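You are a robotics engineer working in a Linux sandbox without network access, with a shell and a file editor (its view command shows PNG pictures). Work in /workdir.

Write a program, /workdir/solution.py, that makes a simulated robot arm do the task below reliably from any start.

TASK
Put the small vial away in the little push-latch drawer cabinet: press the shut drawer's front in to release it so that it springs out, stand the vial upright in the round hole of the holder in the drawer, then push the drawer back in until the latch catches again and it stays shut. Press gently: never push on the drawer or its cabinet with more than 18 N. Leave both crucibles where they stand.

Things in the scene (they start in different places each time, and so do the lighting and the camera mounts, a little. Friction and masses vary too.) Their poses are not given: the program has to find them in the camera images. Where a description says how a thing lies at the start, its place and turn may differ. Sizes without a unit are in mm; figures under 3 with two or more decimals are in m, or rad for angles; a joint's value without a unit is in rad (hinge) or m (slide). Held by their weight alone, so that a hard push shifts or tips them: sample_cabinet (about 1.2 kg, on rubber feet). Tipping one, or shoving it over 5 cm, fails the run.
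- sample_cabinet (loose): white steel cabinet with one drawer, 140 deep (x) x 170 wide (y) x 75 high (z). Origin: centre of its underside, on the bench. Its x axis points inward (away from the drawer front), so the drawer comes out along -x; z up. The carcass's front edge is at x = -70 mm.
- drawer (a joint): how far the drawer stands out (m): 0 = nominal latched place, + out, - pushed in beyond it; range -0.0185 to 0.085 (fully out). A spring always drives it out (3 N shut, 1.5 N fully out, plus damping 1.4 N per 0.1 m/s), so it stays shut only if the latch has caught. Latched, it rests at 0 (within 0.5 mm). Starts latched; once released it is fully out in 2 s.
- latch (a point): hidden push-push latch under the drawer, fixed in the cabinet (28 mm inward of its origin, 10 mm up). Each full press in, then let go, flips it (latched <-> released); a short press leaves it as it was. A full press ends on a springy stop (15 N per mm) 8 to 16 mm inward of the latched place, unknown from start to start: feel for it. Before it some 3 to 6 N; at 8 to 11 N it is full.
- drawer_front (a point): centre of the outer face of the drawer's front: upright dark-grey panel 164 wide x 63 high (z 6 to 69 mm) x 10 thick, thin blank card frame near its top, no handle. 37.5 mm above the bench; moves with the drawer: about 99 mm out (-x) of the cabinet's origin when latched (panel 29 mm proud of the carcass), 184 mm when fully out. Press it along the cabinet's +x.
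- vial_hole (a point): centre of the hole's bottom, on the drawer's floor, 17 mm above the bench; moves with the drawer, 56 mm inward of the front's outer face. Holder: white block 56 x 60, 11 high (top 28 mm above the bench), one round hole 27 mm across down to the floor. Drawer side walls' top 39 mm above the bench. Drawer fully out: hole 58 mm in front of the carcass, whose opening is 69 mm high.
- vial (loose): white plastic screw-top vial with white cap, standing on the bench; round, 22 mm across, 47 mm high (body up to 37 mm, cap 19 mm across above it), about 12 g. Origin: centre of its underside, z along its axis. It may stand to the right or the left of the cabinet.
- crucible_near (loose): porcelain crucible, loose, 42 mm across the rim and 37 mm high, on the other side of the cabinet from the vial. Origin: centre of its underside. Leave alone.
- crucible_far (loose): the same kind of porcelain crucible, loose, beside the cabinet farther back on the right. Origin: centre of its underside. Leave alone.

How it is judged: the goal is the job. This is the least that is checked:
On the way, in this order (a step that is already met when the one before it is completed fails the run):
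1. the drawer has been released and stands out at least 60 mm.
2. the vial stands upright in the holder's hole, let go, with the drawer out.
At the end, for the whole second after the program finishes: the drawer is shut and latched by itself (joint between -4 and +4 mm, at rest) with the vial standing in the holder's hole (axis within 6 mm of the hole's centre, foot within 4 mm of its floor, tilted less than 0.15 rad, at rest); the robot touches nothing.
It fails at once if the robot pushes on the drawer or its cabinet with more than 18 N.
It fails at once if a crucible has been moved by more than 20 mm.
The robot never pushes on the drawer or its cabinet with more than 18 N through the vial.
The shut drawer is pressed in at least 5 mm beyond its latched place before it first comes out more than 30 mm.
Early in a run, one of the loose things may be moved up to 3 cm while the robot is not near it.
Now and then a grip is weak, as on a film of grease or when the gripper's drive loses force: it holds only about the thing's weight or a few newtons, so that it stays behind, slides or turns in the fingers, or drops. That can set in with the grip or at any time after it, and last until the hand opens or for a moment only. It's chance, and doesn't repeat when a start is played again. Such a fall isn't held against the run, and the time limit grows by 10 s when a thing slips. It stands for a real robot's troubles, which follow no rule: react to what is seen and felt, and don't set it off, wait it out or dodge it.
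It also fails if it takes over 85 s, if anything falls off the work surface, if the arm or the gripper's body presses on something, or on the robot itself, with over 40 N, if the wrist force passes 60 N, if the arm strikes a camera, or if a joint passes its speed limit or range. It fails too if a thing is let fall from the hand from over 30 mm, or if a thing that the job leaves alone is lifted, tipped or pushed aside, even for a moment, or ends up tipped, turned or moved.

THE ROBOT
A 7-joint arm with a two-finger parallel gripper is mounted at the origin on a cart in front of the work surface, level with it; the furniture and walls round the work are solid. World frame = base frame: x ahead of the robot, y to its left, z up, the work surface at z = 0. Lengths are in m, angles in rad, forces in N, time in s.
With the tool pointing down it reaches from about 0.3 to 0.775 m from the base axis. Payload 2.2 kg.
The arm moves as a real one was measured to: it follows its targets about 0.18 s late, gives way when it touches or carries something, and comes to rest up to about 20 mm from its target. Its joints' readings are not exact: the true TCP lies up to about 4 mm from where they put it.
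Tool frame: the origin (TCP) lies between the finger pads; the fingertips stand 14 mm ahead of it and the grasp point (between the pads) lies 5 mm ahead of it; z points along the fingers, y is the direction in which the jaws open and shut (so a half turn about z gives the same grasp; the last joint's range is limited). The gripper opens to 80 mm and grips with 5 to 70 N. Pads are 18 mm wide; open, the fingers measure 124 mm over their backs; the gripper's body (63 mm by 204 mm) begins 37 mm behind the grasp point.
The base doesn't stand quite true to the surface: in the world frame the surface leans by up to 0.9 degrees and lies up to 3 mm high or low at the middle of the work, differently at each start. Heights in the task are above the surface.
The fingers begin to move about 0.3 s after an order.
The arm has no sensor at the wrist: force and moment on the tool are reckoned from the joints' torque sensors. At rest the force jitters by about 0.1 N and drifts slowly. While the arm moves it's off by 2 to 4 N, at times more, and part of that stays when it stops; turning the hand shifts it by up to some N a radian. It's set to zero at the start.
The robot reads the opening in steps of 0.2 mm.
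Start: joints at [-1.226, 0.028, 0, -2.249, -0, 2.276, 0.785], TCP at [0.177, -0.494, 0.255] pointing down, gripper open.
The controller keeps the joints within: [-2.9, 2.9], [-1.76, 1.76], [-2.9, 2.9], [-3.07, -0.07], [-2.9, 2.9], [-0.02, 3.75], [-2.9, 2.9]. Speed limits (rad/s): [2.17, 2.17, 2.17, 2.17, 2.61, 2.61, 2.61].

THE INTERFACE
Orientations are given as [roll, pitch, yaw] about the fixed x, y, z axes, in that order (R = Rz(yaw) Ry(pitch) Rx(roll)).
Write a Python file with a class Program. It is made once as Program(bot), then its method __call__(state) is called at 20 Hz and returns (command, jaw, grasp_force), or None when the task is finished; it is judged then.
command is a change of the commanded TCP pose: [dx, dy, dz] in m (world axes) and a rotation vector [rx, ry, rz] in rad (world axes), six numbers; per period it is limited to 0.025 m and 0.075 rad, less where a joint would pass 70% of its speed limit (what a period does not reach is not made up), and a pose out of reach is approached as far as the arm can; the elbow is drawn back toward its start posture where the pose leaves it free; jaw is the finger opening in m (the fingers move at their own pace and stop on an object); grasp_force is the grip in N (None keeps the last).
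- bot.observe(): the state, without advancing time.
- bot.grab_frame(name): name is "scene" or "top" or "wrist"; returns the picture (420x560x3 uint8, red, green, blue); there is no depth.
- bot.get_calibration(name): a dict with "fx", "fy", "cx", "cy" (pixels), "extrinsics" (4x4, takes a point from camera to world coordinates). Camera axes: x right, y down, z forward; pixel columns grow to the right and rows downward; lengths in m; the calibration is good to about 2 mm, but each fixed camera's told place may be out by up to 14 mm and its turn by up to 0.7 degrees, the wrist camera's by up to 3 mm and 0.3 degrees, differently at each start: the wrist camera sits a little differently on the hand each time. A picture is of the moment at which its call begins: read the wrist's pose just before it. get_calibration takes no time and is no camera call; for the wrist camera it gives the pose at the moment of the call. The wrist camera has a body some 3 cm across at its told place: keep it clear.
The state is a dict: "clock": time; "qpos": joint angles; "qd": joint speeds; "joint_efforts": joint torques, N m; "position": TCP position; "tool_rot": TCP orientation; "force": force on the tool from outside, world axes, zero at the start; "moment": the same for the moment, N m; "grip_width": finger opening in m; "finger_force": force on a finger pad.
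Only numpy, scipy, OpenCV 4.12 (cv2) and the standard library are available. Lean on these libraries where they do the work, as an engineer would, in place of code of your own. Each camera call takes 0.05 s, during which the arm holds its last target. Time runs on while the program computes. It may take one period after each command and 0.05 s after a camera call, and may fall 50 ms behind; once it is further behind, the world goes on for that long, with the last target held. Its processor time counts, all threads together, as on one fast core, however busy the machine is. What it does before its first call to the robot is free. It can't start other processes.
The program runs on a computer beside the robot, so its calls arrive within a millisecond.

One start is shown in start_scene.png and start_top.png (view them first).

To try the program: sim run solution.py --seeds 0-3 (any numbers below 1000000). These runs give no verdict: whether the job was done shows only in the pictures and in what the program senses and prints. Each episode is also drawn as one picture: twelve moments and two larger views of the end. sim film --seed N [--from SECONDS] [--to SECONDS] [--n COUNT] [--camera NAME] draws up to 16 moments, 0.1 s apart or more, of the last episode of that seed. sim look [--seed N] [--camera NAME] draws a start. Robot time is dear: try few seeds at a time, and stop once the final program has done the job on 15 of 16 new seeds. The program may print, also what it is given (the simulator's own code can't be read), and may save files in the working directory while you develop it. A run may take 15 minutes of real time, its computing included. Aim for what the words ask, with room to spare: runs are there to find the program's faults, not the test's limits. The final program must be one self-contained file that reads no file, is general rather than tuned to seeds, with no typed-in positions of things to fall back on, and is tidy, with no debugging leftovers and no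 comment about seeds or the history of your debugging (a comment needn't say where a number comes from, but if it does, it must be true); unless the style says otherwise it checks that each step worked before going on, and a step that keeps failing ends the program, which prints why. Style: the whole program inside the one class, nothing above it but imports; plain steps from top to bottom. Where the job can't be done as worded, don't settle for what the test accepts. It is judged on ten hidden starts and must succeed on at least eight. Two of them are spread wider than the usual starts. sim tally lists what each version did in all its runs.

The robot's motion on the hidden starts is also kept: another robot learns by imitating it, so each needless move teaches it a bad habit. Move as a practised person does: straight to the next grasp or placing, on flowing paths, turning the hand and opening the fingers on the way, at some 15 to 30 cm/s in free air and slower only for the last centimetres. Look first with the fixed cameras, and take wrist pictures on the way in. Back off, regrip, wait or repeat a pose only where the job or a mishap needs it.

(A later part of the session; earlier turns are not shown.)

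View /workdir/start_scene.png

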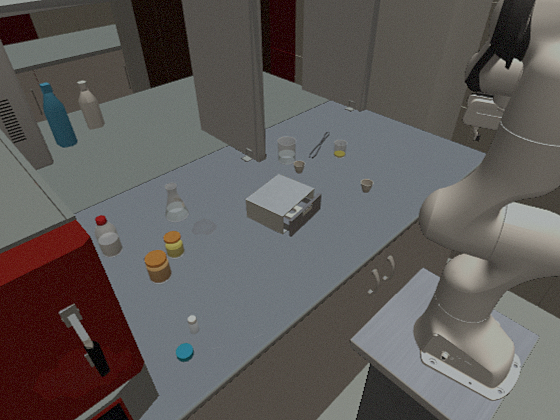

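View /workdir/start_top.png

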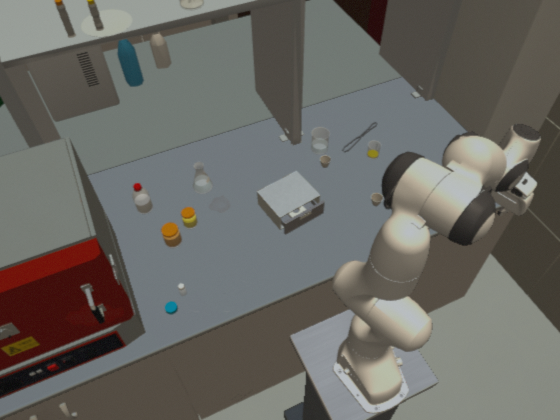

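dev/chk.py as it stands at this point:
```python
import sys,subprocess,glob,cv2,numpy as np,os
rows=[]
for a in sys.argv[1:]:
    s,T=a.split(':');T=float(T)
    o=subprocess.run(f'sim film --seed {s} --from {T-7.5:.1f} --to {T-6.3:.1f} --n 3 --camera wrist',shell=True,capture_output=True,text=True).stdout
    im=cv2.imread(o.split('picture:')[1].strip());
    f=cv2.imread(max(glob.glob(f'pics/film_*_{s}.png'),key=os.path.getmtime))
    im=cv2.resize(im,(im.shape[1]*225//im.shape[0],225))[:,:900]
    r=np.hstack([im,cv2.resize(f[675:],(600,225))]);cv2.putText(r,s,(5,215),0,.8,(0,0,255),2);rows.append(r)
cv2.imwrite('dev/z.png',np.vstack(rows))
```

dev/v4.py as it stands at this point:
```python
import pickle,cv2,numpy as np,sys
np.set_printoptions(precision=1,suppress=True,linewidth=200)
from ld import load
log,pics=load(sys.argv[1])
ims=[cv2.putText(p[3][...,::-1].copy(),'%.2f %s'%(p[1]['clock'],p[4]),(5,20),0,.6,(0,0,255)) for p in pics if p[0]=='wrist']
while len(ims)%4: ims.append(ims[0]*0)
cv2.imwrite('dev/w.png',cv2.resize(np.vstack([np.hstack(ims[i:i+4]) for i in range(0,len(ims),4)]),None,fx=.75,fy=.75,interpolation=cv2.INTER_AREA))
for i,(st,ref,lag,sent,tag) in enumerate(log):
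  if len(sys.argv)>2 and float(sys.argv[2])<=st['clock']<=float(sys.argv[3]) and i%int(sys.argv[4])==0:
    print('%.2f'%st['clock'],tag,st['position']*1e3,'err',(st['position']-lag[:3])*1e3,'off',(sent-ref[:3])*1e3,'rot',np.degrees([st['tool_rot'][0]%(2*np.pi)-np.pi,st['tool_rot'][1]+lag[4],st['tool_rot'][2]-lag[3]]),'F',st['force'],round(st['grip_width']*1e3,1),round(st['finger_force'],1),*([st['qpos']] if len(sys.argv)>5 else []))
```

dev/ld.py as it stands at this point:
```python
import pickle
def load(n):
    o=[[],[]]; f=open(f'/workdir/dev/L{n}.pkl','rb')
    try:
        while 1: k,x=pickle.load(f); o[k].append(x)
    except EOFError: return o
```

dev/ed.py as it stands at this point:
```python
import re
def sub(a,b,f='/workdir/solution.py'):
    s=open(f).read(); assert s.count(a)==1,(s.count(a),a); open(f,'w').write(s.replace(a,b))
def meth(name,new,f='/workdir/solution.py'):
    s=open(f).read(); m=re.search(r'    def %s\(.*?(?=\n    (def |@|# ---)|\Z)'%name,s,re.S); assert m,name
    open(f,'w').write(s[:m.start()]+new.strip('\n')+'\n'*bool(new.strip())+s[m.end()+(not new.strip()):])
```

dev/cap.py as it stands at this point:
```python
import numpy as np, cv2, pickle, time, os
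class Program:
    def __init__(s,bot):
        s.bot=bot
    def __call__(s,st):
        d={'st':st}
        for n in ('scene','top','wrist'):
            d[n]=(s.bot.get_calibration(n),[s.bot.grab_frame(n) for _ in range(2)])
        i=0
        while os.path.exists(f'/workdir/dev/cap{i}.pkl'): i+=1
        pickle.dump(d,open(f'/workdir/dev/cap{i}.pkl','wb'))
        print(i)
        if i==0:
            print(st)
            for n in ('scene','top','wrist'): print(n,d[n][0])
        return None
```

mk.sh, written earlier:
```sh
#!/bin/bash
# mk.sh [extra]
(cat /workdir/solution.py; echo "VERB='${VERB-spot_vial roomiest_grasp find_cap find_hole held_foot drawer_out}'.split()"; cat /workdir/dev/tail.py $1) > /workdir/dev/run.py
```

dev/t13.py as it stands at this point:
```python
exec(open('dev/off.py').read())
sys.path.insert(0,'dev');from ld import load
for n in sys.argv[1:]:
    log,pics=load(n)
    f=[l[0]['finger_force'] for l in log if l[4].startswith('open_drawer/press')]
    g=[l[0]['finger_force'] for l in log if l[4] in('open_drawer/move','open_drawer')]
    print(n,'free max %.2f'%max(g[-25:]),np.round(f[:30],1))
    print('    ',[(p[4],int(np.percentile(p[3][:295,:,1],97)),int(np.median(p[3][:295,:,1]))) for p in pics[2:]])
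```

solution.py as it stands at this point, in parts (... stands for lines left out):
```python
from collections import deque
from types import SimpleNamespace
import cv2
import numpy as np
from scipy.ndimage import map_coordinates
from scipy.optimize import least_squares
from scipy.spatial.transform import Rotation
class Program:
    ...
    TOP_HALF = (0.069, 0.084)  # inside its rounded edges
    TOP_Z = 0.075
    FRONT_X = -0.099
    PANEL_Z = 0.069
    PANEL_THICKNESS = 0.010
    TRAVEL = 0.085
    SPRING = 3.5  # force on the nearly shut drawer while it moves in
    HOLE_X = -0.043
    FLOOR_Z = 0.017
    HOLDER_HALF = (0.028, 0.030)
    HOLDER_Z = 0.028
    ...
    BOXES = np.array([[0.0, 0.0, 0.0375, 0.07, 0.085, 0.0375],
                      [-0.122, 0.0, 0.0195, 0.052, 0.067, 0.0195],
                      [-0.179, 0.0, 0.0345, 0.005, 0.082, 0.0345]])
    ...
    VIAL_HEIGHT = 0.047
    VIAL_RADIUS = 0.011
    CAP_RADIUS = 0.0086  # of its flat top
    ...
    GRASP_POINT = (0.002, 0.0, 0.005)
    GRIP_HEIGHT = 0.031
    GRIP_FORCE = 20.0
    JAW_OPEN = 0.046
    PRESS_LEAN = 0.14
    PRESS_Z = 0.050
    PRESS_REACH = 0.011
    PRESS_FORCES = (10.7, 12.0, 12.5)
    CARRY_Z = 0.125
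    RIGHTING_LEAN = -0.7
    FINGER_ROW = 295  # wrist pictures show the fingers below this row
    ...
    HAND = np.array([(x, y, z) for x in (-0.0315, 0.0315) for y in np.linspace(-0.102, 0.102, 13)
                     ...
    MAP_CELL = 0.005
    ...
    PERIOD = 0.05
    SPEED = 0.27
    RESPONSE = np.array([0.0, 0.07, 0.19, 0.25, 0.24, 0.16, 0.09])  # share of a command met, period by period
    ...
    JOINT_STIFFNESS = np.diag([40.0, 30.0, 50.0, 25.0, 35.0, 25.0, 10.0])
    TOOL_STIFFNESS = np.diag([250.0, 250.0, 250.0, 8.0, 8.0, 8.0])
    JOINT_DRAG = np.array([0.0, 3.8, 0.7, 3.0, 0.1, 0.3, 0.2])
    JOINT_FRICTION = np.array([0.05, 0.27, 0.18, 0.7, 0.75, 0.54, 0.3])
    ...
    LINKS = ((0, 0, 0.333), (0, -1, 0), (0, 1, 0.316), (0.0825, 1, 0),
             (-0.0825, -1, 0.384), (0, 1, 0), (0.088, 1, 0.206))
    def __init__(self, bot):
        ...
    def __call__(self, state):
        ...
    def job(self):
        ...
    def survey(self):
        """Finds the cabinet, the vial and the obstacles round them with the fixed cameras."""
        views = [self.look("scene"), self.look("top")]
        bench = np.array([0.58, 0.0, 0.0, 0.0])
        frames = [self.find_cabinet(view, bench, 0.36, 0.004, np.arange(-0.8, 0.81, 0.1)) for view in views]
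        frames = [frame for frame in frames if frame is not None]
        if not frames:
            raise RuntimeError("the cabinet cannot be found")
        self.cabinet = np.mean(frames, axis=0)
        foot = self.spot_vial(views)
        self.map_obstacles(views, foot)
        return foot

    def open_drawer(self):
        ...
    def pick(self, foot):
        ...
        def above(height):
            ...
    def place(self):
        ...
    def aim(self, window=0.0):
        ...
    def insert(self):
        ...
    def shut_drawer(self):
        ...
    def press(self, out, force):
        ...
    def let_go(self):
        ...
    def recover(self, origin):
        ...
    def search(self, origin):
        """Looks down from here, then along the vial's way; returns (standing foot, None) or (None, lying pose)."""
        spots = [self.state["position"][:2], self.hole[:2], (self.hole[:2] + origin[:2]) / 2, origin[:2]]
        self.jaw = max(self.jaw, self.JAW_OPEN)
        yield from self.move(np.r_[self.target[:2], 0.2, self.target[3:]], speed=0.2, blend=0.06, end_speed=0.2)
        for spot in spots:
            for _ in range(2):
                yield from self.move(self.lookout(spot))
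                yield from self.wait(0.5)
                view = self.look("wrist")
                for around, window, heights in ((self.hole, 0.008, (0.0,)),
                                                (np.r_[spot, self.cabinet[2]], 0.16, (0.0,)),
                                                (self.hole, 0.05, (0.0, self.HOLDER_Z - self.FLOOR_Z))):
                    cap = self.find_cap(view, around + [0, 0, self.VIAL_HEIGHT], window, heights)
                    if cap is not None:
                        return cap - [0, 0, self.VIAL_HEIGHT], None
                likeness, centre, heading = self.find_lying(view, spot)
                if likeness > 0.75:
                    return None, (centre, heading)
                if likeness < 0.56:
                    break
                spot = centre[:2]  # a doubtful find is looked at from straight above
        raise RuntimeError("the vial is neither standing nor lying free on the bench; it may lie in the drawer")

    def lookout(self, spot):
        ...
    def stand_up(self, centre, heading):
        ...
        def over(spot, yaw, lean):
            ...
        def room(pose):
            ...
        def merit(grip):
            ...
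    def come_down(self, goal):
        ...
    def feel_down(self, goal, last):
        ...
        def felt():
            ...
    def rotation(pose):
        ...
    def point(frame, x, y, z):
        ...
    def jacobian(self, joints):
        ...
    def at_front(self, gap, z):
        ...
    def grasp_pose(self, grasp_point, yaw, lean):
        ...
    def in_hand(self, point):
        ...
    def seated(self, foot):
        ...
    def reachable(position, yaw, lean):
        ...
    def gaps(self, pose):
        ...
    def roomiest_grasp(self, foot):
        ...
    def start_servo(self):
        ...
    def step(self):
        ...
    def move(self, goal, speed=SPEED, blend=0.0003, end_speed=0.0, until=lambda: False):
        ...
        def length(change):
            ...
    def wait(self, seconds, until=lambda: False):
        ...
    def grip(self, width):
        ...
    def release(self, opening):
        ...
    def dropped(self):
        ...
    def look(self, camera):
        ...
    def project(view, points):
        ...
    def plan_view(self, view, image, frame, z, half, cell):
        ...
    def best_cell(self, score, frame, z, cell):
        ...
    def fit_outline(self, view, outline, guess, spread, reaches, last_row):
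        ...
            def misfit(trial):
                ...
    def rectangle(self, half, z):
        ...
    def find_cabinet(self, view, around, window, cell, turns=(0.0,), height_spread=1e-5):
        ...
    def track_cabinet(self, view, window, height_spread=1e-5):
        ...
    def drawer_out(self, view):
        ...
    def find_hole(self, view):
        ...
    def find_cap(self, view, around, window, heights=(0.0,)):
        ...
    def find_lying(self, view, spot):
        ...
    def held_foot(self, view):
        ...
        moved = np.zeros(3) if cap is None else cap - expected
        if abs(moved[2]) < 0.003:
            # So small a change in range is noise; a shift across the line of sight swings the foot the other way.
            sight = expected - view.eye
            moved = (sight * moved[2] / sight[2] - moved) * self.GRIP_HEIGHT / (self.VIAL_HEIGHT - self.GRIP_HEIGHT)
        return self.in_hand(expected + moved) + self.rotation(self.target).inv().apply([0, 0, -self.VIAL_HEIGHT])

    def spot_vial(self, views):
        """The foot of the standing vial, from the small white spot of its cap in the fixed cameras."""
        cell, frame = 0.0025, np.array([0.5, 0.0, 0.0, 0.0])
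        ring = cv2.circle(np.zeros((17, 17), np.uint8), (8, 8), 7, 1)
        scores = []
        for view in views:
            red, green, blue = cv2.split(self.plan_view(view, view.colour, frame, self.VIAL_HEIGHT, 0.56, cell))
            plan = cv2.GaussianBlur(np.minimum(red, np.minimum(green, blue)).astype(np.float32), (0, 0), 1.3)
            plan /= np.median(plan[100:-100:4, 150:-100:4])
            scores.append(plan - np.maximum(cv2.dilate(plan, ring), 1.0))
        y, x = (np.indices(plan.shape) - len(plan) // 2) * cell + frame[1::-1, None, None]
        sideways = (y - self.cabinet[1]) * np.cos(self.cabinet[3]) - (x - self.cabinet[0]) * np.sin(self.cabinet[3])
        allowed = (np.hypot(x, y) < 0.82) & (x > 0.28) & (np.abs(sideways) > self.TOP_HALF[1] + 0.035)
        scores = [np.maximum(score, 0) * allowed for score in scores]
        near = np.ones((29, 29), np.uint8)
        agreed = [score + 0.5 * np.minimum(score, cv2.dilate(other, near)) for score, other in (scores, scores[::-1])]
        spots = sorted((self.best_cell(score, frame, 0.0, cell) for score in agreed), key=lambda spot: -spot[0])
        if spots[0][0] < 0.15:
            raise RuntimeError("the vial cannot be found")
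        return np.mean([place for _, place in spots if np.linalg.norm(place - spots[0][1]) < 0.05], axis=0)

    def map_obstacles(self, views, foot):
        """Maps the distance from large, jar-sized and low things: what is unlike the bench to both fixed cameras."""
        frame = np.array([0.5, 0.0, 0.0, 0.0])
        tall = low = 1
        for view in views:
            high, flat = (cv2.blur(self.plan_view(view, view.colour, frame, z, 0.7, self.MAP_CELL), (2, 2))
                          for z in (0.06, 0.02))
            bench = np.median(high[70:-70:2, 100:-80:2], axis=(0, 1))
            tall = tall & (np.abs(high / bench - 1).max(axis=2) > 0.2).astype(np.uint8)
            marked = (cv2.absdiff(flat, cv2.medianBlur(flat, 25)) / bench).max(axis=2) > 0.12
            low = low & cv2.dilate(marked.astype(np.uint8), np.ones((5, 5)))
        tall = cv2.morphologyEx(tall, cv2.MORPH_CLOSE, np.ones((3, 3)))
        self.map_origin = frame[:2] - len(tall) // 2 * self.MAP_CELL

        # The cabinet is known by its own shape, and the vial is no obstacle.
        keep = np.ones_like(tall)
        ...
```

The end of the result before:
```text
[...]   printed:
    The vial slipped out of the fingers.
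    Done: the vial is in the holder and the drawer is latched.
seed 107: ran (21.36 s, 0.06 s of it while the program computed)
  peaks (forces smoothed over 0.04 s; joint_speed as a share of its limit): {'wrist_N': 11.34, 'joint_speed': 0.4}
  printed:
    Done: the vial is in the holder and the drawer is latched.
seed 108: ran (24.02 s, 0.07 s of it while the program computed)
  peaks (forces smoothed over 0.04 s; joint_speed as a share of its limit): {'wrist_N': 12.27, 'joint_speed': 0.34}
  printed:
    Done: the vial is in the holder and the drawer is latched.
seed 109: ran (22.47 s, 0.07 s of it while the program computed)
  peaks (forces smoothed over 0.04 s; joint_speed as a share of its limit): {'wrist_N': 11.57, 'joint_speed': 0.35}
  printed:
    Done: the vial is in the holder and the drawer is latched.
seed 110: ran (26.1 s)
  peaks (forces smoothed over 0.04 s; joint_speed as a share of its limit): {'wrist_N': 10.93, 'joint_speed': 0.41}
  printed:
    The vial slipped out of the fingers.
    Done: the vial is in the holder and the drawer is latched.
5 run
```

```bash
cd /workdir; python3 dev/chk.py 106:27.26 107:21.36 108:24.02 109:22.47 110:26.1; sim run solution.py --seeds 111-115 | grep -v drawn
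```

View /workdir/dev/z.png

```text
seed 111: ran (14.67 s, 0.32 s of it while the program computed)
  peaks (forces smoothed over 0.04 s; joint_speed as a share of its limit): {'wrist_N': 11.44, 'joint_speed': 0.39}
  printed:
    The vial is not where it was expected.
    Stopped: the vial is neither standing nor lying free on the bench; it may lie in the drawer
seed 112: ran (25.57 s, 0.07 s of it while the program computed)
  peaks (forces smoothed over 0.04 s; joint_speed as a share of its limit): {'wrist_N': 12.74, 'joint_speed': 0.38}
  printed:
    The vial is not where it was expected.
    The vial did not go into the hole.
    Done: the vial is in the holder and the drawer is latched.
seed 113: ran (21.97 s, 0.07 s of it while the program computed)
  peaks (forces smoothed over 0.04 s; joint_speed as a share of its limit): {'wrist_N': 11.6, 'joint_speed': 0.36}
  printed:
    Done: the vial is in the holder and the drawer is latched.
seed 114: ran (23.91 s, 0.06 s of it while the program computed)
  peaks (forces smoothed over 0.04 s; joint_speed as a share of its limit): {'wrist_N': 12.52, 'joint_speed': 0.33}
  printed:
    Done: the vial is in the holder and the drawer is latched.
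seed 115: ran (20.81 s, 0.06 s of it while the program computed)
  peaks (forces smoothed over 0.04 s; joint_speed as a share of its limit): {'wrist_N': 11.38, 'joint_speed': 0.34}
  printed:
    Done: the vial is in the holder and the drawer is latched.
5 run
```

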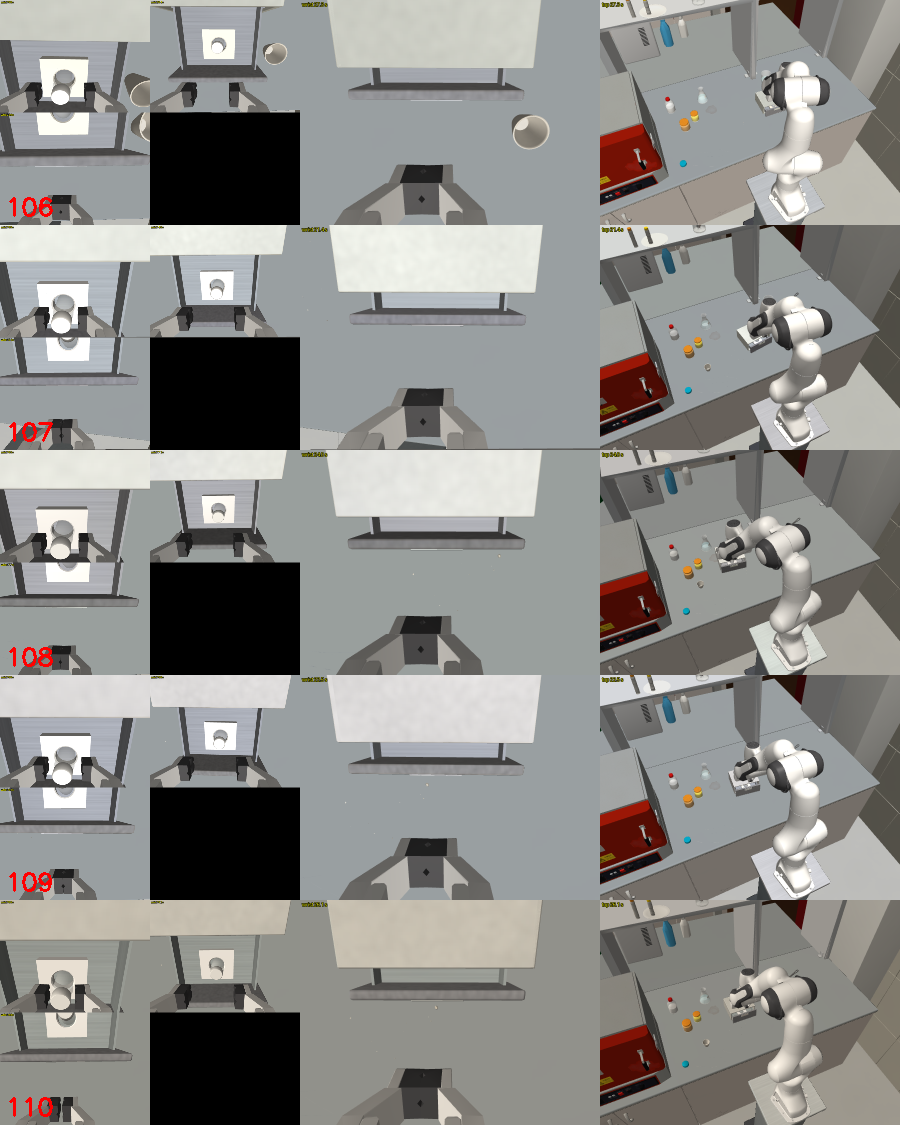

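```bash
cd /workdir; cp solution.py dev/keep/s_15of16.py; VERB="spot_vial roomiest_grasp find_cabinet find_cap find_hole aim" dev/mk.sh; sim run dev/run.py --seeds 111,112
```

```text
seed 111: ran (14.63 s, 0.28 s of it while the program computed)
  peaks (forces smoothed over 0.04 s; joint_speed as a share of its limit): {'wrist_N': 11.67, 'joint_speed': 0.35}
  printed:
    log 12763
    0.00 find_cabinet [ 0.5364 -0.1166  0.      0.0867]
    0.00 find_cabinet [ 0.5365 -0.1418  0.      0.0864]
    0.00 spot_vial [ 0.435  -0.0175  0.    ]
    1.95 find_cabinet [ 0.5416 -0.1234  0.0037  0.075 ]
    2.40 find_cabinet [ 0.5668 -0.1301  0.0037  0.0752]
    7.20 find_cabinet [ 0.567  -0.1307  0.0037  0.0726]
    7.20 roomiest_grasp (np.float64(0.07256921557926772), 0.0)
    7.95 find_cap None
    The vial is not where it was expected.
    9.30 find_cap None
    9.30 find_cap None
    9.30 find_cap None
    10.71 find_cap None
    10.71 find_cap None
    10.71 find_cap None
    11.97 find_cap None
    11.97 find_cap None
    11.97 find_cap None
    13.22 find_cap None
    13.22 find_cap None
    13.22 find_cap None
    Stopped: the vial is neither standing nor lying free on the bench; it may lie in the drawer
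seed 112: ran (25.41 s, 0.06 s of it while the program computed)
  peaks (forces smoothed over 0.04 s; joint_speed as a share of its limit): {'wrist_N': 12.87, 'joint_speed': 0.4}
  printed:
    log 10399
    0.00 find_cabinet [ 0.5675 -0.058   0.     -0.3058]
    0.00 find_cabinet [ 0.575  -0.0411  0.     -0.2822]
    0.00 spot_vial [ 0.46  -0.375  0.   ]
    2.41 find_cabinet [ 0.5867 -0.0519  0.0042 -0.3029]
    2.91 find_cabinet [ 0.5856 -0.0501  0.0041 -0.3119]
    6.61 find_cabinet [ 0.5865 -0.0535  0.0041 -0.3107]
    6.61 roomiest_grasp (np.float64(-0.3106990969940306), 0.0)
    8.21 find_cap None
    The vial is not where it was expected.
    9.56 find_cap None
    9.56 find_cap [ 0.4469 -0.3769  0.0529]
    9.56 roomiest_grasp (np.float64(-0.3106990969940306), 0.0)
    10.01 find_cap [ 0.4486 -0.378   0.056 ]
    10.56 find_cap [ 0.4497 -0.3759  0.0501]
    11.81 find_cap [ 0.4465 -0.3757  0.0458]
    13.76 find_cabinet [ 0.5871 -0.0547  0.0041 -0.3119]
    13.76 find_hole True
    13.76 find_cap [ 0.4606 -0.0508  0.1296]
    13.76 aim [ 0.4702 -0.0188  0.0672 -0.3107 -0.    ]
    14.06 find_cabinet [ 0.588  -0.0508  0.0088 -0.3128]
    14.06 find_hole True
    14.06 find_cap [ 0.4627 -0.0176  0.1281]
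    14.06 aim [ 0.4675 -0.0167  0.0553 -0.3107 -0.    ]
    14.61 find_cabinet [ 0.5869 -0.0501 -0.0031 -0.3134]
    14.61 find_hole True
    14.61 find_cap [ 0.4636 -0.02    0.0913]
    14.61 aim [ 0.4671 -0.0156  0.0552 -0.3107 -0.    ]
    The vial did not go into the hole.
    15.81 find_cabinet [ 0.5866 -0.0502 -0.0032 -0.3143]
    15.81 find_hole True
    15.81 find_cap [ 0.467  -0.0168  0.0896]
    15.81 aim [ 0.4676 -0.0158  0.0583 -0.3129 -0.    ]
    16.21 find_cabinet [ 0.586  -0.055  -0.0001 -0.3186]
    16.21 find_hole True
    16.21 find_cap [ 0.4649 -0.016   0.1273]
    16.21 aim [ 0.4671 -0.0168  0.0549 -0.313  -0.    ]
    16.66 find_cabinet [ 0.5855 -0.0544 -0.0035 -0.3125]
    16.66 find_hole True
    16.66 find_cap [ 0.4615 -0.0151  0.089 ]
    16.66 aim [ 0.4671 -0.016   0.0555 -0.313  -0.    ]
    18.26 find_cap [ 0.4653 -0.0164  0.0614]
    23.61 find_cabinet [ 0.5851 -0.0569 -0.0029 -0.3126]
    Done: the vial is in the holder and the drawer is latched.
seed 111 drawn, picture: /workdir/pics/film_59_111.png
seed 112 drawn, picture: /workdir/pics/film_59_112.png
2 run
```

```bash
cd /workdir; python3 dev/v4.py 10399 13.6 17.6 2; cat > dev/v6.py <<'E'
import sys,cv2,numpy as np
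sys.path.insert(0,'dev');from ld import load
log,pics=load(sys.argv[1])
cv2.imwrite('dev/a.png',cv2.resize(np.hstack([p[3][...,::-1] for p in pics[:2]]),None,fx=1.7,fy=1.7,interpolation=cv2.INTER_CUBIC))
E
python3 dev/v6.py 12763
```

View /workdir/dev/a.png

View /workdir/dev/w.png

```text
13.66 place/move [461.6 -74.4 123.9] err [-0.2  0.9 -1.1] off [-3.5 -0.9  4.5] rot [0.1 0.2 0.1] F [-0.4 -1.7  1. ] 20.9 20.0
13.76 place/insert/move [462.8 -50.6 123.8] err [-0.1  1.6 -1.3] off [-0.6 -1.9  1.4] rot [0.1 0.2 0.2] F [-0.6 -1.5  0.6] 20.9 20.0
13.91 place/insert/move [464.  -25.9 123.4] err [-0.2  1.3 -1.2] off [ 7.1 -3.  -1.8] rot [0.1 0.2 0.3] F [-0.8 -0.6  1.2] 20.9 20.0
14.01 place/insert/move [464.5 -19.1 123.2] err [-0.8 -0.4  0.5] off [ 7.1 -4.1 -1.1] rot [0.1 0.2 0.3] F [-0.2 -1.9  2.3] 20.9 20.0
14.16 place/insert/move [466.4 -16.8 117.8] err [-1.9 -1.3  3.2] off [ 5.6 -3.2 -1.7] rot [ 0.1 -0.   0.3] F [ 1.5 -1.6  4. ] 20.9 20.0
14.26 place/insert/move [467.6 -18.9 111.7] err [-2.4 -1.5  3.3] off [ 5.5 -2.5 -2.9] rot [0.1 0.  0.3] F [ 2.5 -0.7  3.9] 20.9 20.0
14.36 place/insert/move [467.6 -21.2 104.8] err [-2.5 -2.8  1.6] off [ 5.5 -1.6 -3.2] rot [ 0.1 -0.   0.1] F [ 1.8 -0.4  3.6] 20.9 20.0
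14.46 place/insert/move [467.1 -22.1  97.1] err [-2.5 -4.  -0. ] off [ 5.8 -0.3 -3.1] rot [ 0.1 -0.  -0.1] F [ 0.3 -0.8  2.9] 20.9 20.0
14.56 place/insert [466.3 -21.   89.3] err [-2.6 -3.3 -0.9] off [ 6.2  0.5 -1.2] rot [ 0.1 -0.  -0.2] F [ 0.8 -0.   2.2] 20.9 20.0
14.71 place/insert [465.2 -17.6  78.9] err [-2.7 -0.7 -1.5] off [ 6.8  0.7 -0.2] rot [ 0.1  0.1 -0.1] F [ 0.2 -1.3  2.5] 20.9 20.0
14.81 place/insert [465.1 -16.   74.8] err [-2.4  0.5 -1.2] off [7.5 0.4 0.8] rot [ 0.1  0.1 -0.1] F [ 1.  -1.5  2.4] 20.9 20.0
14.91 place/insert [465.7 -15.3  73.2] err [-1.7  0.8 -0.7] off [ 8.9  0.2 -0.4] rot [ 0.1  0.1 -0. ] F [ 1.1 -1.6  2.8] 20.9 20.0
15.01 place/insert [466.5 -15.4  73. ] err [-0.8  0.5  0.6] off [10.1  0.  -0.7] rot [0. 0. 0.] F [ 0.9 -1.4  2.7] 20.9 20.0
15.11 place/insert [467.5 -15.7  72.5] err [0.3 0.  2. ] off [10.4  0.1 -1.4] rot [-0.  -0.1  0. ] F [ 1.6 -1.4  2.8] 20.9 20.0
15.21 place/insert [468.5 -16.   70.2] err [ 1.4 -0.3  2.8] off [ 9.9  0.2 -2.3] rot [-0.  -0.1 -0. ] F [ 0.8 -1.   3.1] 20.9 20.0
15.31 place/insert [469.  -16.   66.3] err [ 1.9 -0.4  2.4] off [ 9.   0.3 -2.1] rot [-0.  -0.1 -0. ] F [ 0.8 -0.9  3.3] 20.9 20.0
15.41 place/move [470.7 -16.   65.2] err [ 3.5 -0.5  4.7] off [2.7 0.4 5.4] rot [ 0.  -0.4  0. ] F [-1.1 -0.5 11.5] 20.9 20.0
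15.51 place/move [471.5 -16.   65.6] err [ 4.4 -0.4  7. ] off [-4.9  0.8  8.8] rot [ 0.  -0.6  0.1] F [-0.8 -0.6  8.4] 20.9 20.0
15.61 place/move [471.1 -16.   66.3] err [ 4.  -0.4  4.4] off [-6.9  0.7 10.8] rot [-0.  -0.4  0.1] F [ 0.5 -0.3  1.5] 20.9 20.0
15.71 place/move [469.6 -16.4  70.6] err [ 2.5 -0.8 -2.6] off [-6.1  0.9  8.5] rot [-0.3  0.1 -0.1] F [ 0.8  0.5 -0.6] 20.9 20.0
15.81 place/insert/move [469.1 -16.6  83.7] err [ 2.4 -1.1 -6.7] off [-4.9  1.2  6.6] rot [-0.4  0.4 -0.4] F [ 0.6  1.  -0.1] 20.9 20.0
15.96 place/insert/move [469.7 -16.5 110. ] err [ 4.  -0.9 -3.4] off [-3.4  1.5  1.9] rot [-0.4  0.2 -0.5] F [0.6 0.3 1.5] 20.9 20.0
16.06 place/insert/move [469.  -16.2 121.5] err [ 3.7 -0.7  0.9] off [ 1.6  1.5 -6.3] rot [-0.3 -0.1 -0.5] F [ 0.1 -2.1  0.7] 20.9 20.0
16.16 place/insert/move [468.  -16.2 123.9] err [ 2.5 -0.5  2.4] off [ 3.6  1.5 -7.2] rot [-0.2 -0.2 -0.4] F [ 0.3 -1.2  0.8] 20.9 20.0
16.31 place/insert/move [466.9 -15.3 113. ] err [0.4 0.5 1.5] off [ 2.6  1.5 -5.6] rot [-0.  -0.1 -0.4] F [ 1. -1.  3.] 20.9 20.0
16.41 place/insert/move [465.6 -14.4 101.9] err [-1.5  1.5 -1.1] off [ 3.9  0.8 -5.2] rot [ 0.1  0.1 -0.4] F [ 0.6 -0.   2.6] 20.9 20.0
16.51 place/insert/move [464.5 -14.2  93. ] err [-2.7  1.9 -4.1] off [ 4.9  0.1 -3.9] rot [ 0.2  0.3 -0.4] F [-0.6 -1.5  1.7] 20.9 20.0
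16.61 place/insert [463.8 -14.6  86. ] err [-3.4  1.7 -5. ] off [ 5.2 -0.3 -0.7] rot [ 0.2  0.3 -0.4] F [-0.1 -2.1  2.1] 20.9 20.0
16.76 place/insert [463.7 -15.8  78.3] err [-3.5  0.8 -2.7] off [ 6.1 -0.4  0.4] rot [ 0.1  0.2 -0.4] F [-0.5 -1.1  1.9] 20.9 20.0
16.86 place/insert [464.  -16.2  75.8] err [-3.1  0.3 -0.9] off [ 6.7 -0.5  1.3] rot [ 0.1  0.1 -0.4] F [-0.1 -1.1  2.6] 20.9 20.0
16.96 place/insert [464.8 -16.2  74.8] err [-2.3  0.1  0.4] off [ 7.1 -0.5  1.4] rot [ 0.1  0.1 -0.3] F [-0.4 -1.4  2.7] 20.9 20.0
17.06 place/insert [465.7 -15.9  74.6] err [-1.4  0.3  1.6] off [ 8.  -0.5 -0.7] rot [ 0.1 -0.  -0.2] F [-0.7 -1.1  2.6] 20.9 20.0
17.16 place/insert [466.3 -15.5  74.5] err [-0.8  0.5  2.5] off [ 8.1 -0.7 -1.5] rot [ 0.  -0.1 -0.1] F [-0.7 -1.4  3.1] 20.9 20.0
17.26 place/insert [466.8 -15.4  73.2] err [-0.3  0.6  2.8] off [ 8.2 -0.8 -2.3] rot [ 0.  -0.1 -0.1] F [-0.3 -1.7  3.5] 20.9 20.0
17.36 place/insert [467.  -15.5  69.9] err [-0.1  0.5  2.5] off [ 8.2 -0.9 -2.9] rot [ 0.  -0.1 -0.1] F [-0.5 -0.9  3.1] 20.9 20.0
17.46 place/insert [466.9 -15.6  65.3] err [-0.2  0.4  1.4] off [ 7.9 -1.  -2.4] rot [ 0.  -0.1 -0.1] F [-0.1 -0.6  1.9] 20.9 20.0
17.56 place/insert [466.8 -15.8  60.5] err [-0.3  0.2 -0.1] off [ 7.7 -1.  -1.7] rot [ 0.  -0.  -0.1] F [-0.1 -1.1  2. ] 20.9 20.0
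```

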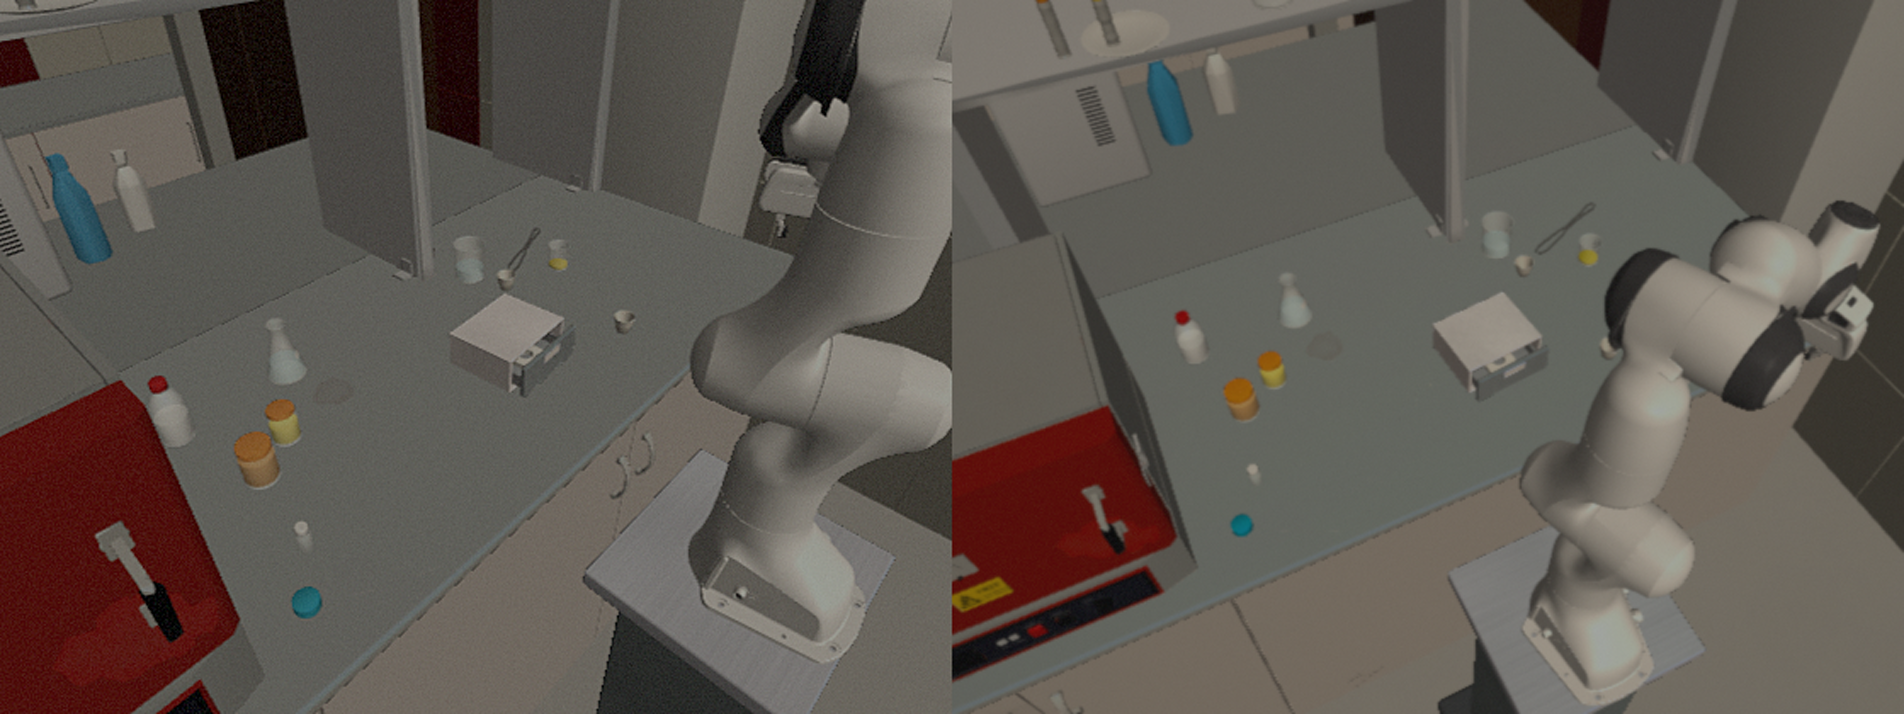

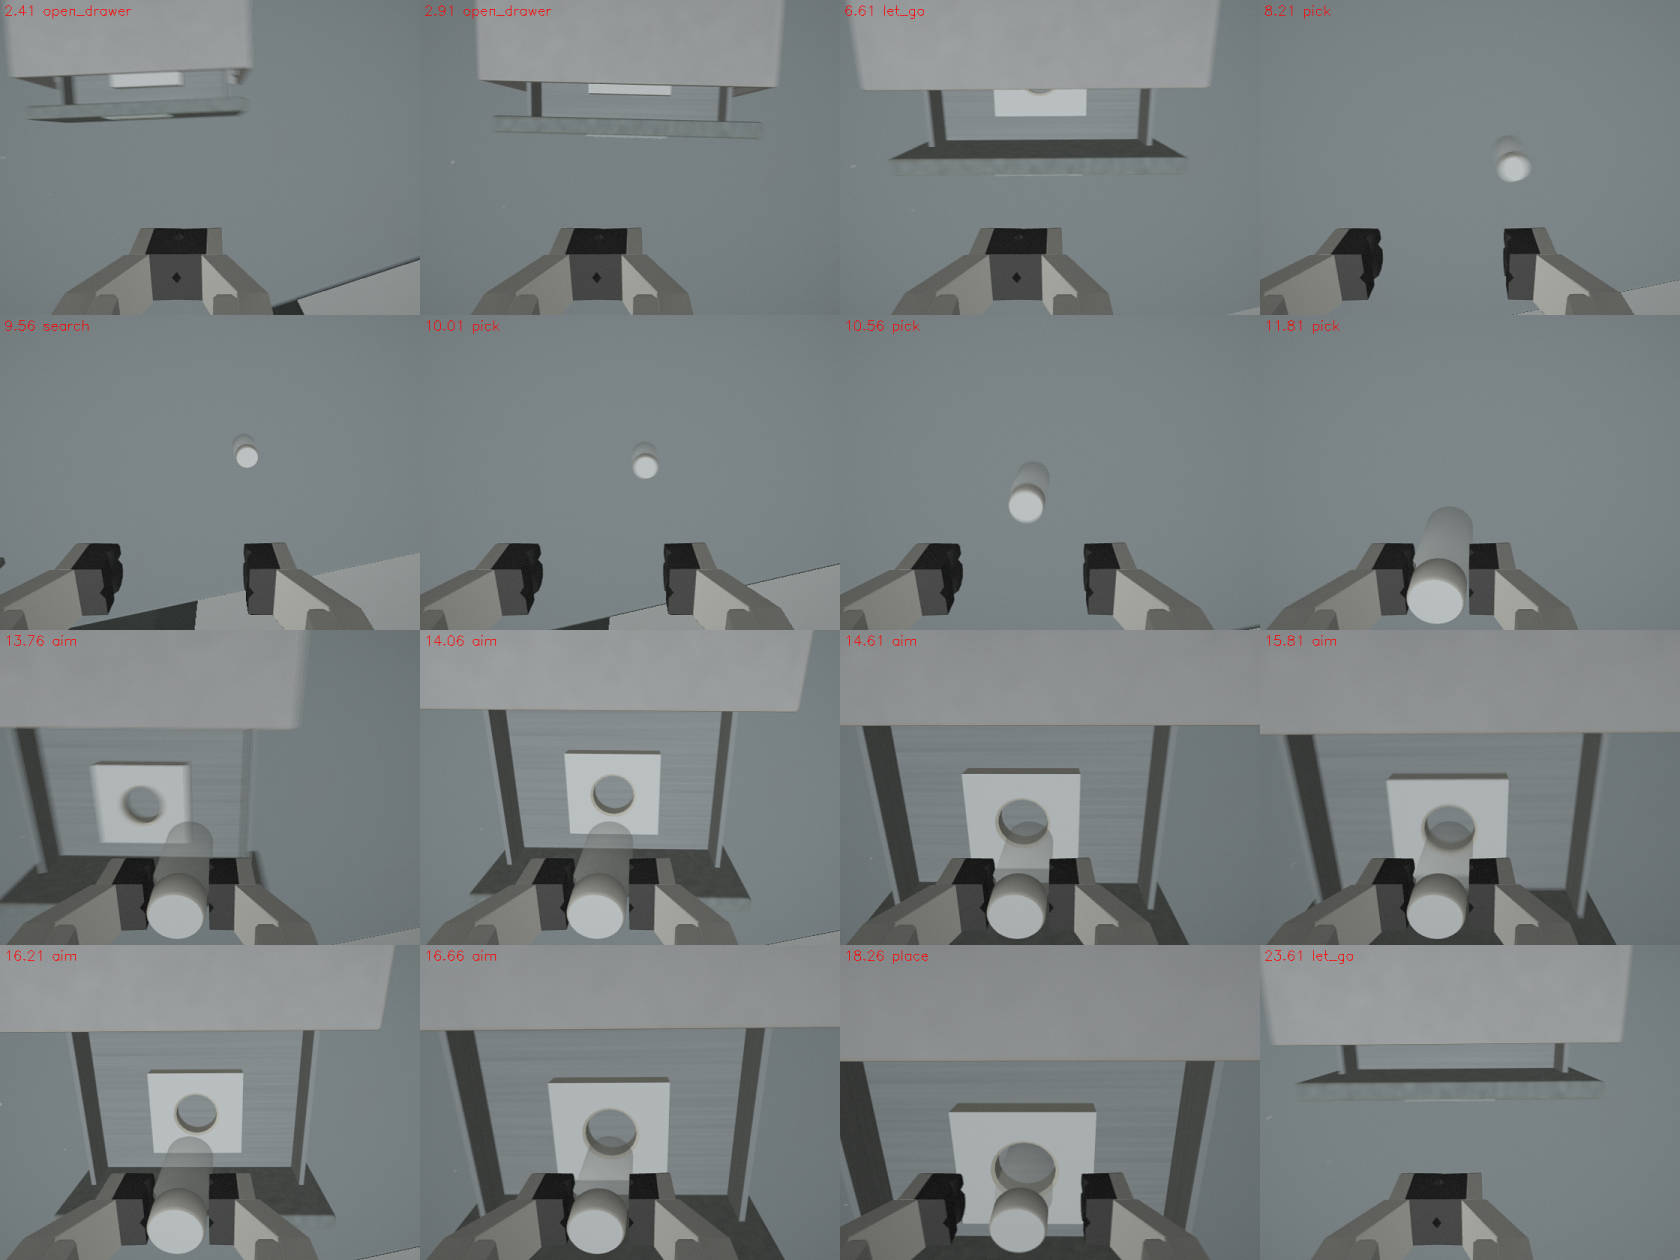

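```bash
cd /workdir; cat > dev/e12.py <<'E'
from ed import *
meth('spot_vial','''
    def spot_vial(self, views):
        """Where the standing vial's foot may be, likeliest first: small white spots in the fixed cameras."""
        cell, frame = 0.0025, np.array([0.5, 0.0, 0.0, 0.0])
        ring = cv2.circle(np.zeros((17, 17), np.uint8), (8, 8), 7, 1)
        box = self.point(self.cabinet, *np.meshgrid([-0.125, 0.095], [-0.11, 0.11], [0.0, self.TOP_Z])).reshape(-1, 3)
        scores = []
        for view in views:
            red, green, blue = cv2.split(self.plan_view(view, view.colour, frame, self.VIAL_HEIGHT, 0.56, cell))
            plan = cv2.GaussianBlur(np.minimum(red, np.minimum(green, blue)).astype(np.float32), (0, 0), 1.3)
            plan /= np.median(plan[100:-100:4, 150:-100:4])
            cabinet = cv2.convexHull(self.project(view, box).astype(np.int32))
            bench = cv2.fillConvexPoly(np.ones_like(view.green), cabinet, 0)
            scores.append(np.maximum(plan - np.maximum(cv2.dilate(plan, ring), 1.0), 0)
                          * self.plan_view(view, bench, frame, self.VIAL_HEIGHT, 0.56, cell))
        y, x = (np.indices(plan.shape) - len(plan) // 2) * cell + frame[1::-1, None, None]
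        scores = [score * ((np.hypot(x, y) < 0.82) & (x > 0.28)) for score in scores]
        near = np.ones((29, 29), np.uint8)
        agreed = [score + 0.5 * np.minimum(score, cv2.dilate(other, near)) for score, other in (scores, scores[::-1])]

        feet = []
        for _ in range(3):
            spots = sorted((self.best_cell(score, frame, 0.0, cell) for score in agreed), key=lambda spot: -spot[0])
            best, foot = spots[0]
            if best < 0.1:
                break
            feet.append(np.mean([place for _, place in spots if np.linalg.norm(place - foot) < 0.05], axis=0))
            agreed = [score * (np.hypot(x - foot[0], y - foot[1]) > 0.06) for score in agreed]
        if not feet:
            raise RuntimeError("the vial cannot be found")
        return feet
''')
sub("        foot = self.spot_vial(views)\n","        foot, *self.other_spots = self.spot_vial(views)\n")
sub('''(self.hole[:2] + origin[:2]) / 2, origin[:2]]
''','''(self.hole[:2] + origin[:2]) / 2, origin[:2]]
        spots += [spot[:2] for spot in self.other_spots if self.gaps(self.lookout(spot[:2]))[0] > 0.02]
''')
sub('''Looks down from here, then along the vial's way; returns (standing foot, None) or (None, lying pose)."""''','''Looks down from here, along the vial's way, then at the other white spots on the bench.

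        Returns (standing foot, None) or (None, lying pose).
        """''')
E
cd dev; python3 e12.py; cd ..; sim run dev/cap.py --seeds 100-110,113-115 | grep -c ran
cat > dev/t15.py <<'E'
exec(open('dev/off.py').read())
sys.path.insert(0,'dev');from ld import load
import glob
S=[]
for f in sorted(glob.glob('dev/cap*.pkl')):
    d=pickle.load(open(f,'rb'));S.append((f[4:-4],d['st'],{n:(d[n][0],d[n][1][0]) for n in('scene','top')}))
for n in '13114 12457 12996 14356 11839 11620 12763 10399'.split():
    log,pics=load(n);S.append((n,pics[0][1],{p[0]:(p[2],p[3]) for p in pics[:2]}))
bc=P.best_cell;rec=[]
def g(*a):
    r=bc(*a)
    if a[3]==.0025: rec.append(r[0])
    return r
P.best_cell=g;T=[]
for n,st,fr in S:
    bot.set(st,fr);rec.clear();t=time.time();v=P.survey();print(n,P.cabinet,v,np.round(rec,2),np.round(P.other_spots,2).tolist(),round(time.time()-t,2))
    w=P.look('scene');u=P.project(w,v+[0,0,.03]);T.append(cv2.resize(cv2.getRectSubPix(w.colour[...,::-1].copy(),(50,50),tuple(map(float,u))),(150,150)))
while len(T)%8:T.append(T[0]*0)
cv2.imwrite('dev/z.png',np.vstack([np.hstack(T[i:i+8]) for i in range(0,len(T),8)]))
E
python3 dev/t15.py
cat > dev/t16.py <<'E'
exec(open('dev/off.py').read())
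sys.path.insert(0,'dev');from ld import load
bc=P.best_cell;rec=[]
def g(*a):
    r=bc(*a);rec.append(r);return r
P.best_cell=g
for n in '13114 12457 12996 14356 11839 11620 12763 10399 13407 11571 10752 9651 14560'.split():
    log,pics=load(n)
    bot.set(pics[0][1],{p[0]:(p[2],p[3]) for p in pics[:2]});v=P.survey()
    if n=='12763': v=np.array([.435,-.0175,0])
    for p,win in zip([p for p in pics if p[4]=='pick'],(.075,.03)):
        c=P.find_cap(view(p),v+[0,0,.047],win);print(n,round(rec[-1][0],1),rec[-1][1],c,round(P.share,2))
        v=rec[-1][1]*[1,1,0]
E
python3 dev/t16.py
```

View /workdir/dev/z.png

```text
14
cap0 [ 0.6034 -0.1424  0.      0.0377] [ 0.6025 -0.39    0.    ] [0.52 0.47 0.08 0.06] [] 0.09
cap1 [ 0.5989  0.0787 -0.     -0.2551] [0.495 0.425 0.   ] [0.46 0.47 0.06 0.04] [] 0.09
cap10 [ 0.6587 -0.0225  0.      0.0449] [0.3475 0.2838 0.    ] [0.79 0.76 0.11 0.05 0.06 0.05] [[0.78, -0.23, 0.0]] 0.09
cap11 [ 0.5375 -0.144   0.      0.2043] [0.395  0.3087 0.    ] [0.74 0.73 0.09 0.03] [] 0.08
cap12 [ 0.6581  0.0895 -0.     -0.2278] [ 0.45 -0.26  0.  ] [0.58 0.48 0.09 0.05] [] 0.08
cap13 [ 0.5708 -0.0577  0.      0.1292] [ 0.55   -0.3425  0.    ] [0.76 0.73 0.11 0.06 0.08 0.06] [[0.76, -0.24, 0.0]] 0.09
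cap14 [ 0.64    0.0151  0.     -0.0099] [ 0.4925 -0.2263  0.    ] [0.75 0.73 0.13 0.15 0.13 0.04] [[0.44, 0.35, 0.0], [0.77, -0.25, 0.0]] 0.09
cap15 [ 0.5885 -0.2011  0.     -0.0332] [0.3862 0.3013 0.    ] [0.44 0.47 0.09 0.13 0.06 0.06] [[0.44, -0.32, 0.0]] 0.09
cap16 [ 0.645   0.0722  0.     -0.1014] [ 0.455 -0.44   0.   ] [0.38 0.07 0.09 0.07] [] 0.08
cap17 [ 0.6404  0.0321  0.     -0.012 ] [ 0.59  -0.375  0.   ] [0.29 0.31 0.17 0.17 0.13 0.13] [[0.43, 0.29, 0.0], [0.67, -0.27, 0.0]] 0.09
cap18 [ 0.6173 -0.0221  0.     -0.1072] [0.4113 0.3838 0.    ] [0.74 0.74 0.13 0.06 0.09 0.06] [[0.66, -0.23, 0.0]] 0.09
cap19 [ 0.6711 -0.0515  0.      0.0581] [0.4263 0.2238 0.    ] [0.75 0.68 0.09 0.03] [] 0.09
cap2 [ 0.5575  0.116  -0.      0.2683] [0.4337 0.46   0.    ] [0.56 0.54 0.1  0.06] [] 0.09
cap20 [ 0.5974 -0.1098  0.      0.1076] [0.5188 0.285  0.    ] [0.79 0.75 0.11 0.07 0.09 0.07] [[0.64, -0.3, 0.0]] 0.09
cap21 [0.6138 0.013  0.     0.1809] [ 0.435  -0.2438  0.    ] [0.73 0.73 0.09 0.08] [] 0.1
cap3 [ 0.6614  0.0484  0.     -0.3063] [ 0.4337 -0.2888  0.    ] [0.54 0.51 0.09 0.05] [] 0.08
cap4 [ 0.66   -0.0241  0.     -0.1395] [ 0.4213 -0.2525  0.    ] [0.77 0.75 0.13 0.12 0.11 0.12] [[0.77, -0.24, 0.0], [0.46, 0.31, 0.0]] 0.1
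cap5 [ 0.6963 -0.065   0.     -0.0844] [0.5225 0.3063 0.    ] [0.74 0.73 0.05 0.05] [] 0.09
cap6 [ 0.6718  0.0038  0.     -0.2639] [ 0.5088 -0.3925  0.    ] [0.55 0.13 0.1  0.09 0.08 0.09] [[0.76, -0.24, 0.0]] 0.09
cap7 [ 0.5506  0.0699  0.     -0.172 ] [0.39   0.3375 0.    ] [0.76 0.77 0.11 0.05 0.06 0.05] [[0.74, -0.24, 0.0]] 0.1
cap8 [ 0.5477  0.029  -0.     -0.1284] [0.38 0.33 0.  ] [0.6  0.55 0.08 0.04] [] 0.09
cap9 [ 0.6587 -0.0267  0.     -0.2837] [0.57   0.3087 0.    ] [0.72 0.7  0.08 0.05] [] 0.08
13114 [ 0.5395 -0.0111  0.      0.1555] [ 0.41  -0.395  0.   ] [0.41 0.06 0.08 0.06] [] 0.09
12457 [ 0.6518 -0.0021  0.      0.1582] [0.5413 0.4413 0.    ] [0.79 0.78 0.12 0.06 0.08 0.05] [[0.75, -0.24, 0.0]] 0.09
12996 [ 0.5994 -0.1027  0.     -0.2258] [ 0.53   -0.3575  0.    ] [0.49 0.48 0.07 0.05] [] 0.08
14356 [ 0.6381 -0.0579  0.     -0.2845] [ 0.5325 -0.3712  0.    ] [0.47 0.47 0.1  0.06] [] 0.08
11839 [ 0.5673 -0.0152  0.     -0.2096] [0.5875 0.2688 0.    ] [0.77 0.72 0.08 0.06] [] 0.09
11620 [ 0.6283  0.0687  0.     -0.1557] [ 0.6125 -0.2112  0.    ] [0.68 0.61 0.1  0.05 0.07 0.05] [[0.76, -0.25, 0.0]] 0.09
12763 [ 0.5364 -0.1292  0.      0.0865] [0.4513 0.3912 0.    ] [0.27 0.26 0.16 0.16 0.1  0.09] [[0.42, -0.34, 0.0]] 0.09
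10399 [ 0.5712 -0.0496  0.     -0.294 ] [ 0.46  -0.375  0.   ] [0.44 0.05 0.06 0.05] [] 0.08
13114 58.8 [ 0.41  -0.369  0.047] [ 0.4119 -0.3693  0.0526] 1.0
13114 63.6 [ 0.411 -0.368  0.047] [ 0.4117 -0.3677  0.0482] 1.0
12457 45.0 [0.5312 0.4513 0.047 ] [0.5321 0.4503 0.0487] 1.0
12457 54.8 [0.5292 0.4513 0.047 ] [0.5292 0.4524 0.0454] 1.0
12996 60.2 [ 0.536  -0.3665  0.047 ] [ 0.536  -0.3662  0.0459] 1.0
12996 49.1 [ 0.538  -0.3665  0.047 ] [ 0.5373 -0.3654  0.0452] 1.0
14356 19.3 [ 0.5465 -0.4042  0.047 ] [ 0.5493 -0.4022  0.0588] 0.77
14356 40.5 [ 0.5495 -0.4022  0.047 ] [ 0.5514 -0.403   0.0523] 0.85
11839 55.8 [0.6115 0.2778 0.047 ] [0.6116 0.2768 0.0506] 1.0
11839 57.1 [0.6095 0.2778 0.047 ] [0.6105 0.2782 0.0504] 1.0
11620 57.1 [ 0.6015 -0.2152  0.047 ] [ 0.6014 -0.2152  0.0489] 1.0
11620 57.9 [ 0.6025 -0.2142  0.047 ] [ 0.6019 -0.214   0.047 ] 1.0
12763 19.3 [ 0.367  -0.0115  0.047 ] None 0.21
10399 35.1 [ 0.446 -0.378  0.047] None 0.54
10399 45.6 [ 0.446 -0.378  0.047] [ 0.4486 -0.378   0.0559] 1.0
13407 67.3 [0.492 0.419 0.047] [0.4925 0.4164 0.052 ] 1.0
13407 68.2 [0.491 0.418 0.047] [0.4907 0.4169 0.0503] 1.0
11571 65.5 [ 0.4443 -0.2695  0.047 ] [ 0.4445 -0.2698  0.0459] 1.0
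11571 65.9 [ 0.4473 -0.2695  0.047 ] [ 0.4456 -0.2694  0.0432] 0.98
10752 59.9 [ 0.5078 -0.3835  0.047 ] [ 0.5093 -0.3833  0.0522] 1.0
10752 59.5 [ 0.5088 -0.3825  0.047 ] [ 0.5099 -0.3828  0.05  ] 1.0
9651 59.6 [0.4955 0.2923 0.047 ] [0.4985 0.2911 0.0534] 1.0
9651 58.0 [0.4935 0.2913 0.047 ] [0.4966 0.2919 0.0532] 1.0
14560 61.0 [0.393  0.3365 0.047 ] [0.3955 0.3341 0.0542] 1.0
14560 60.4 [0.392  0.3355 0.047 ] [0.3941 0.335  0.054 ] 1.0
```

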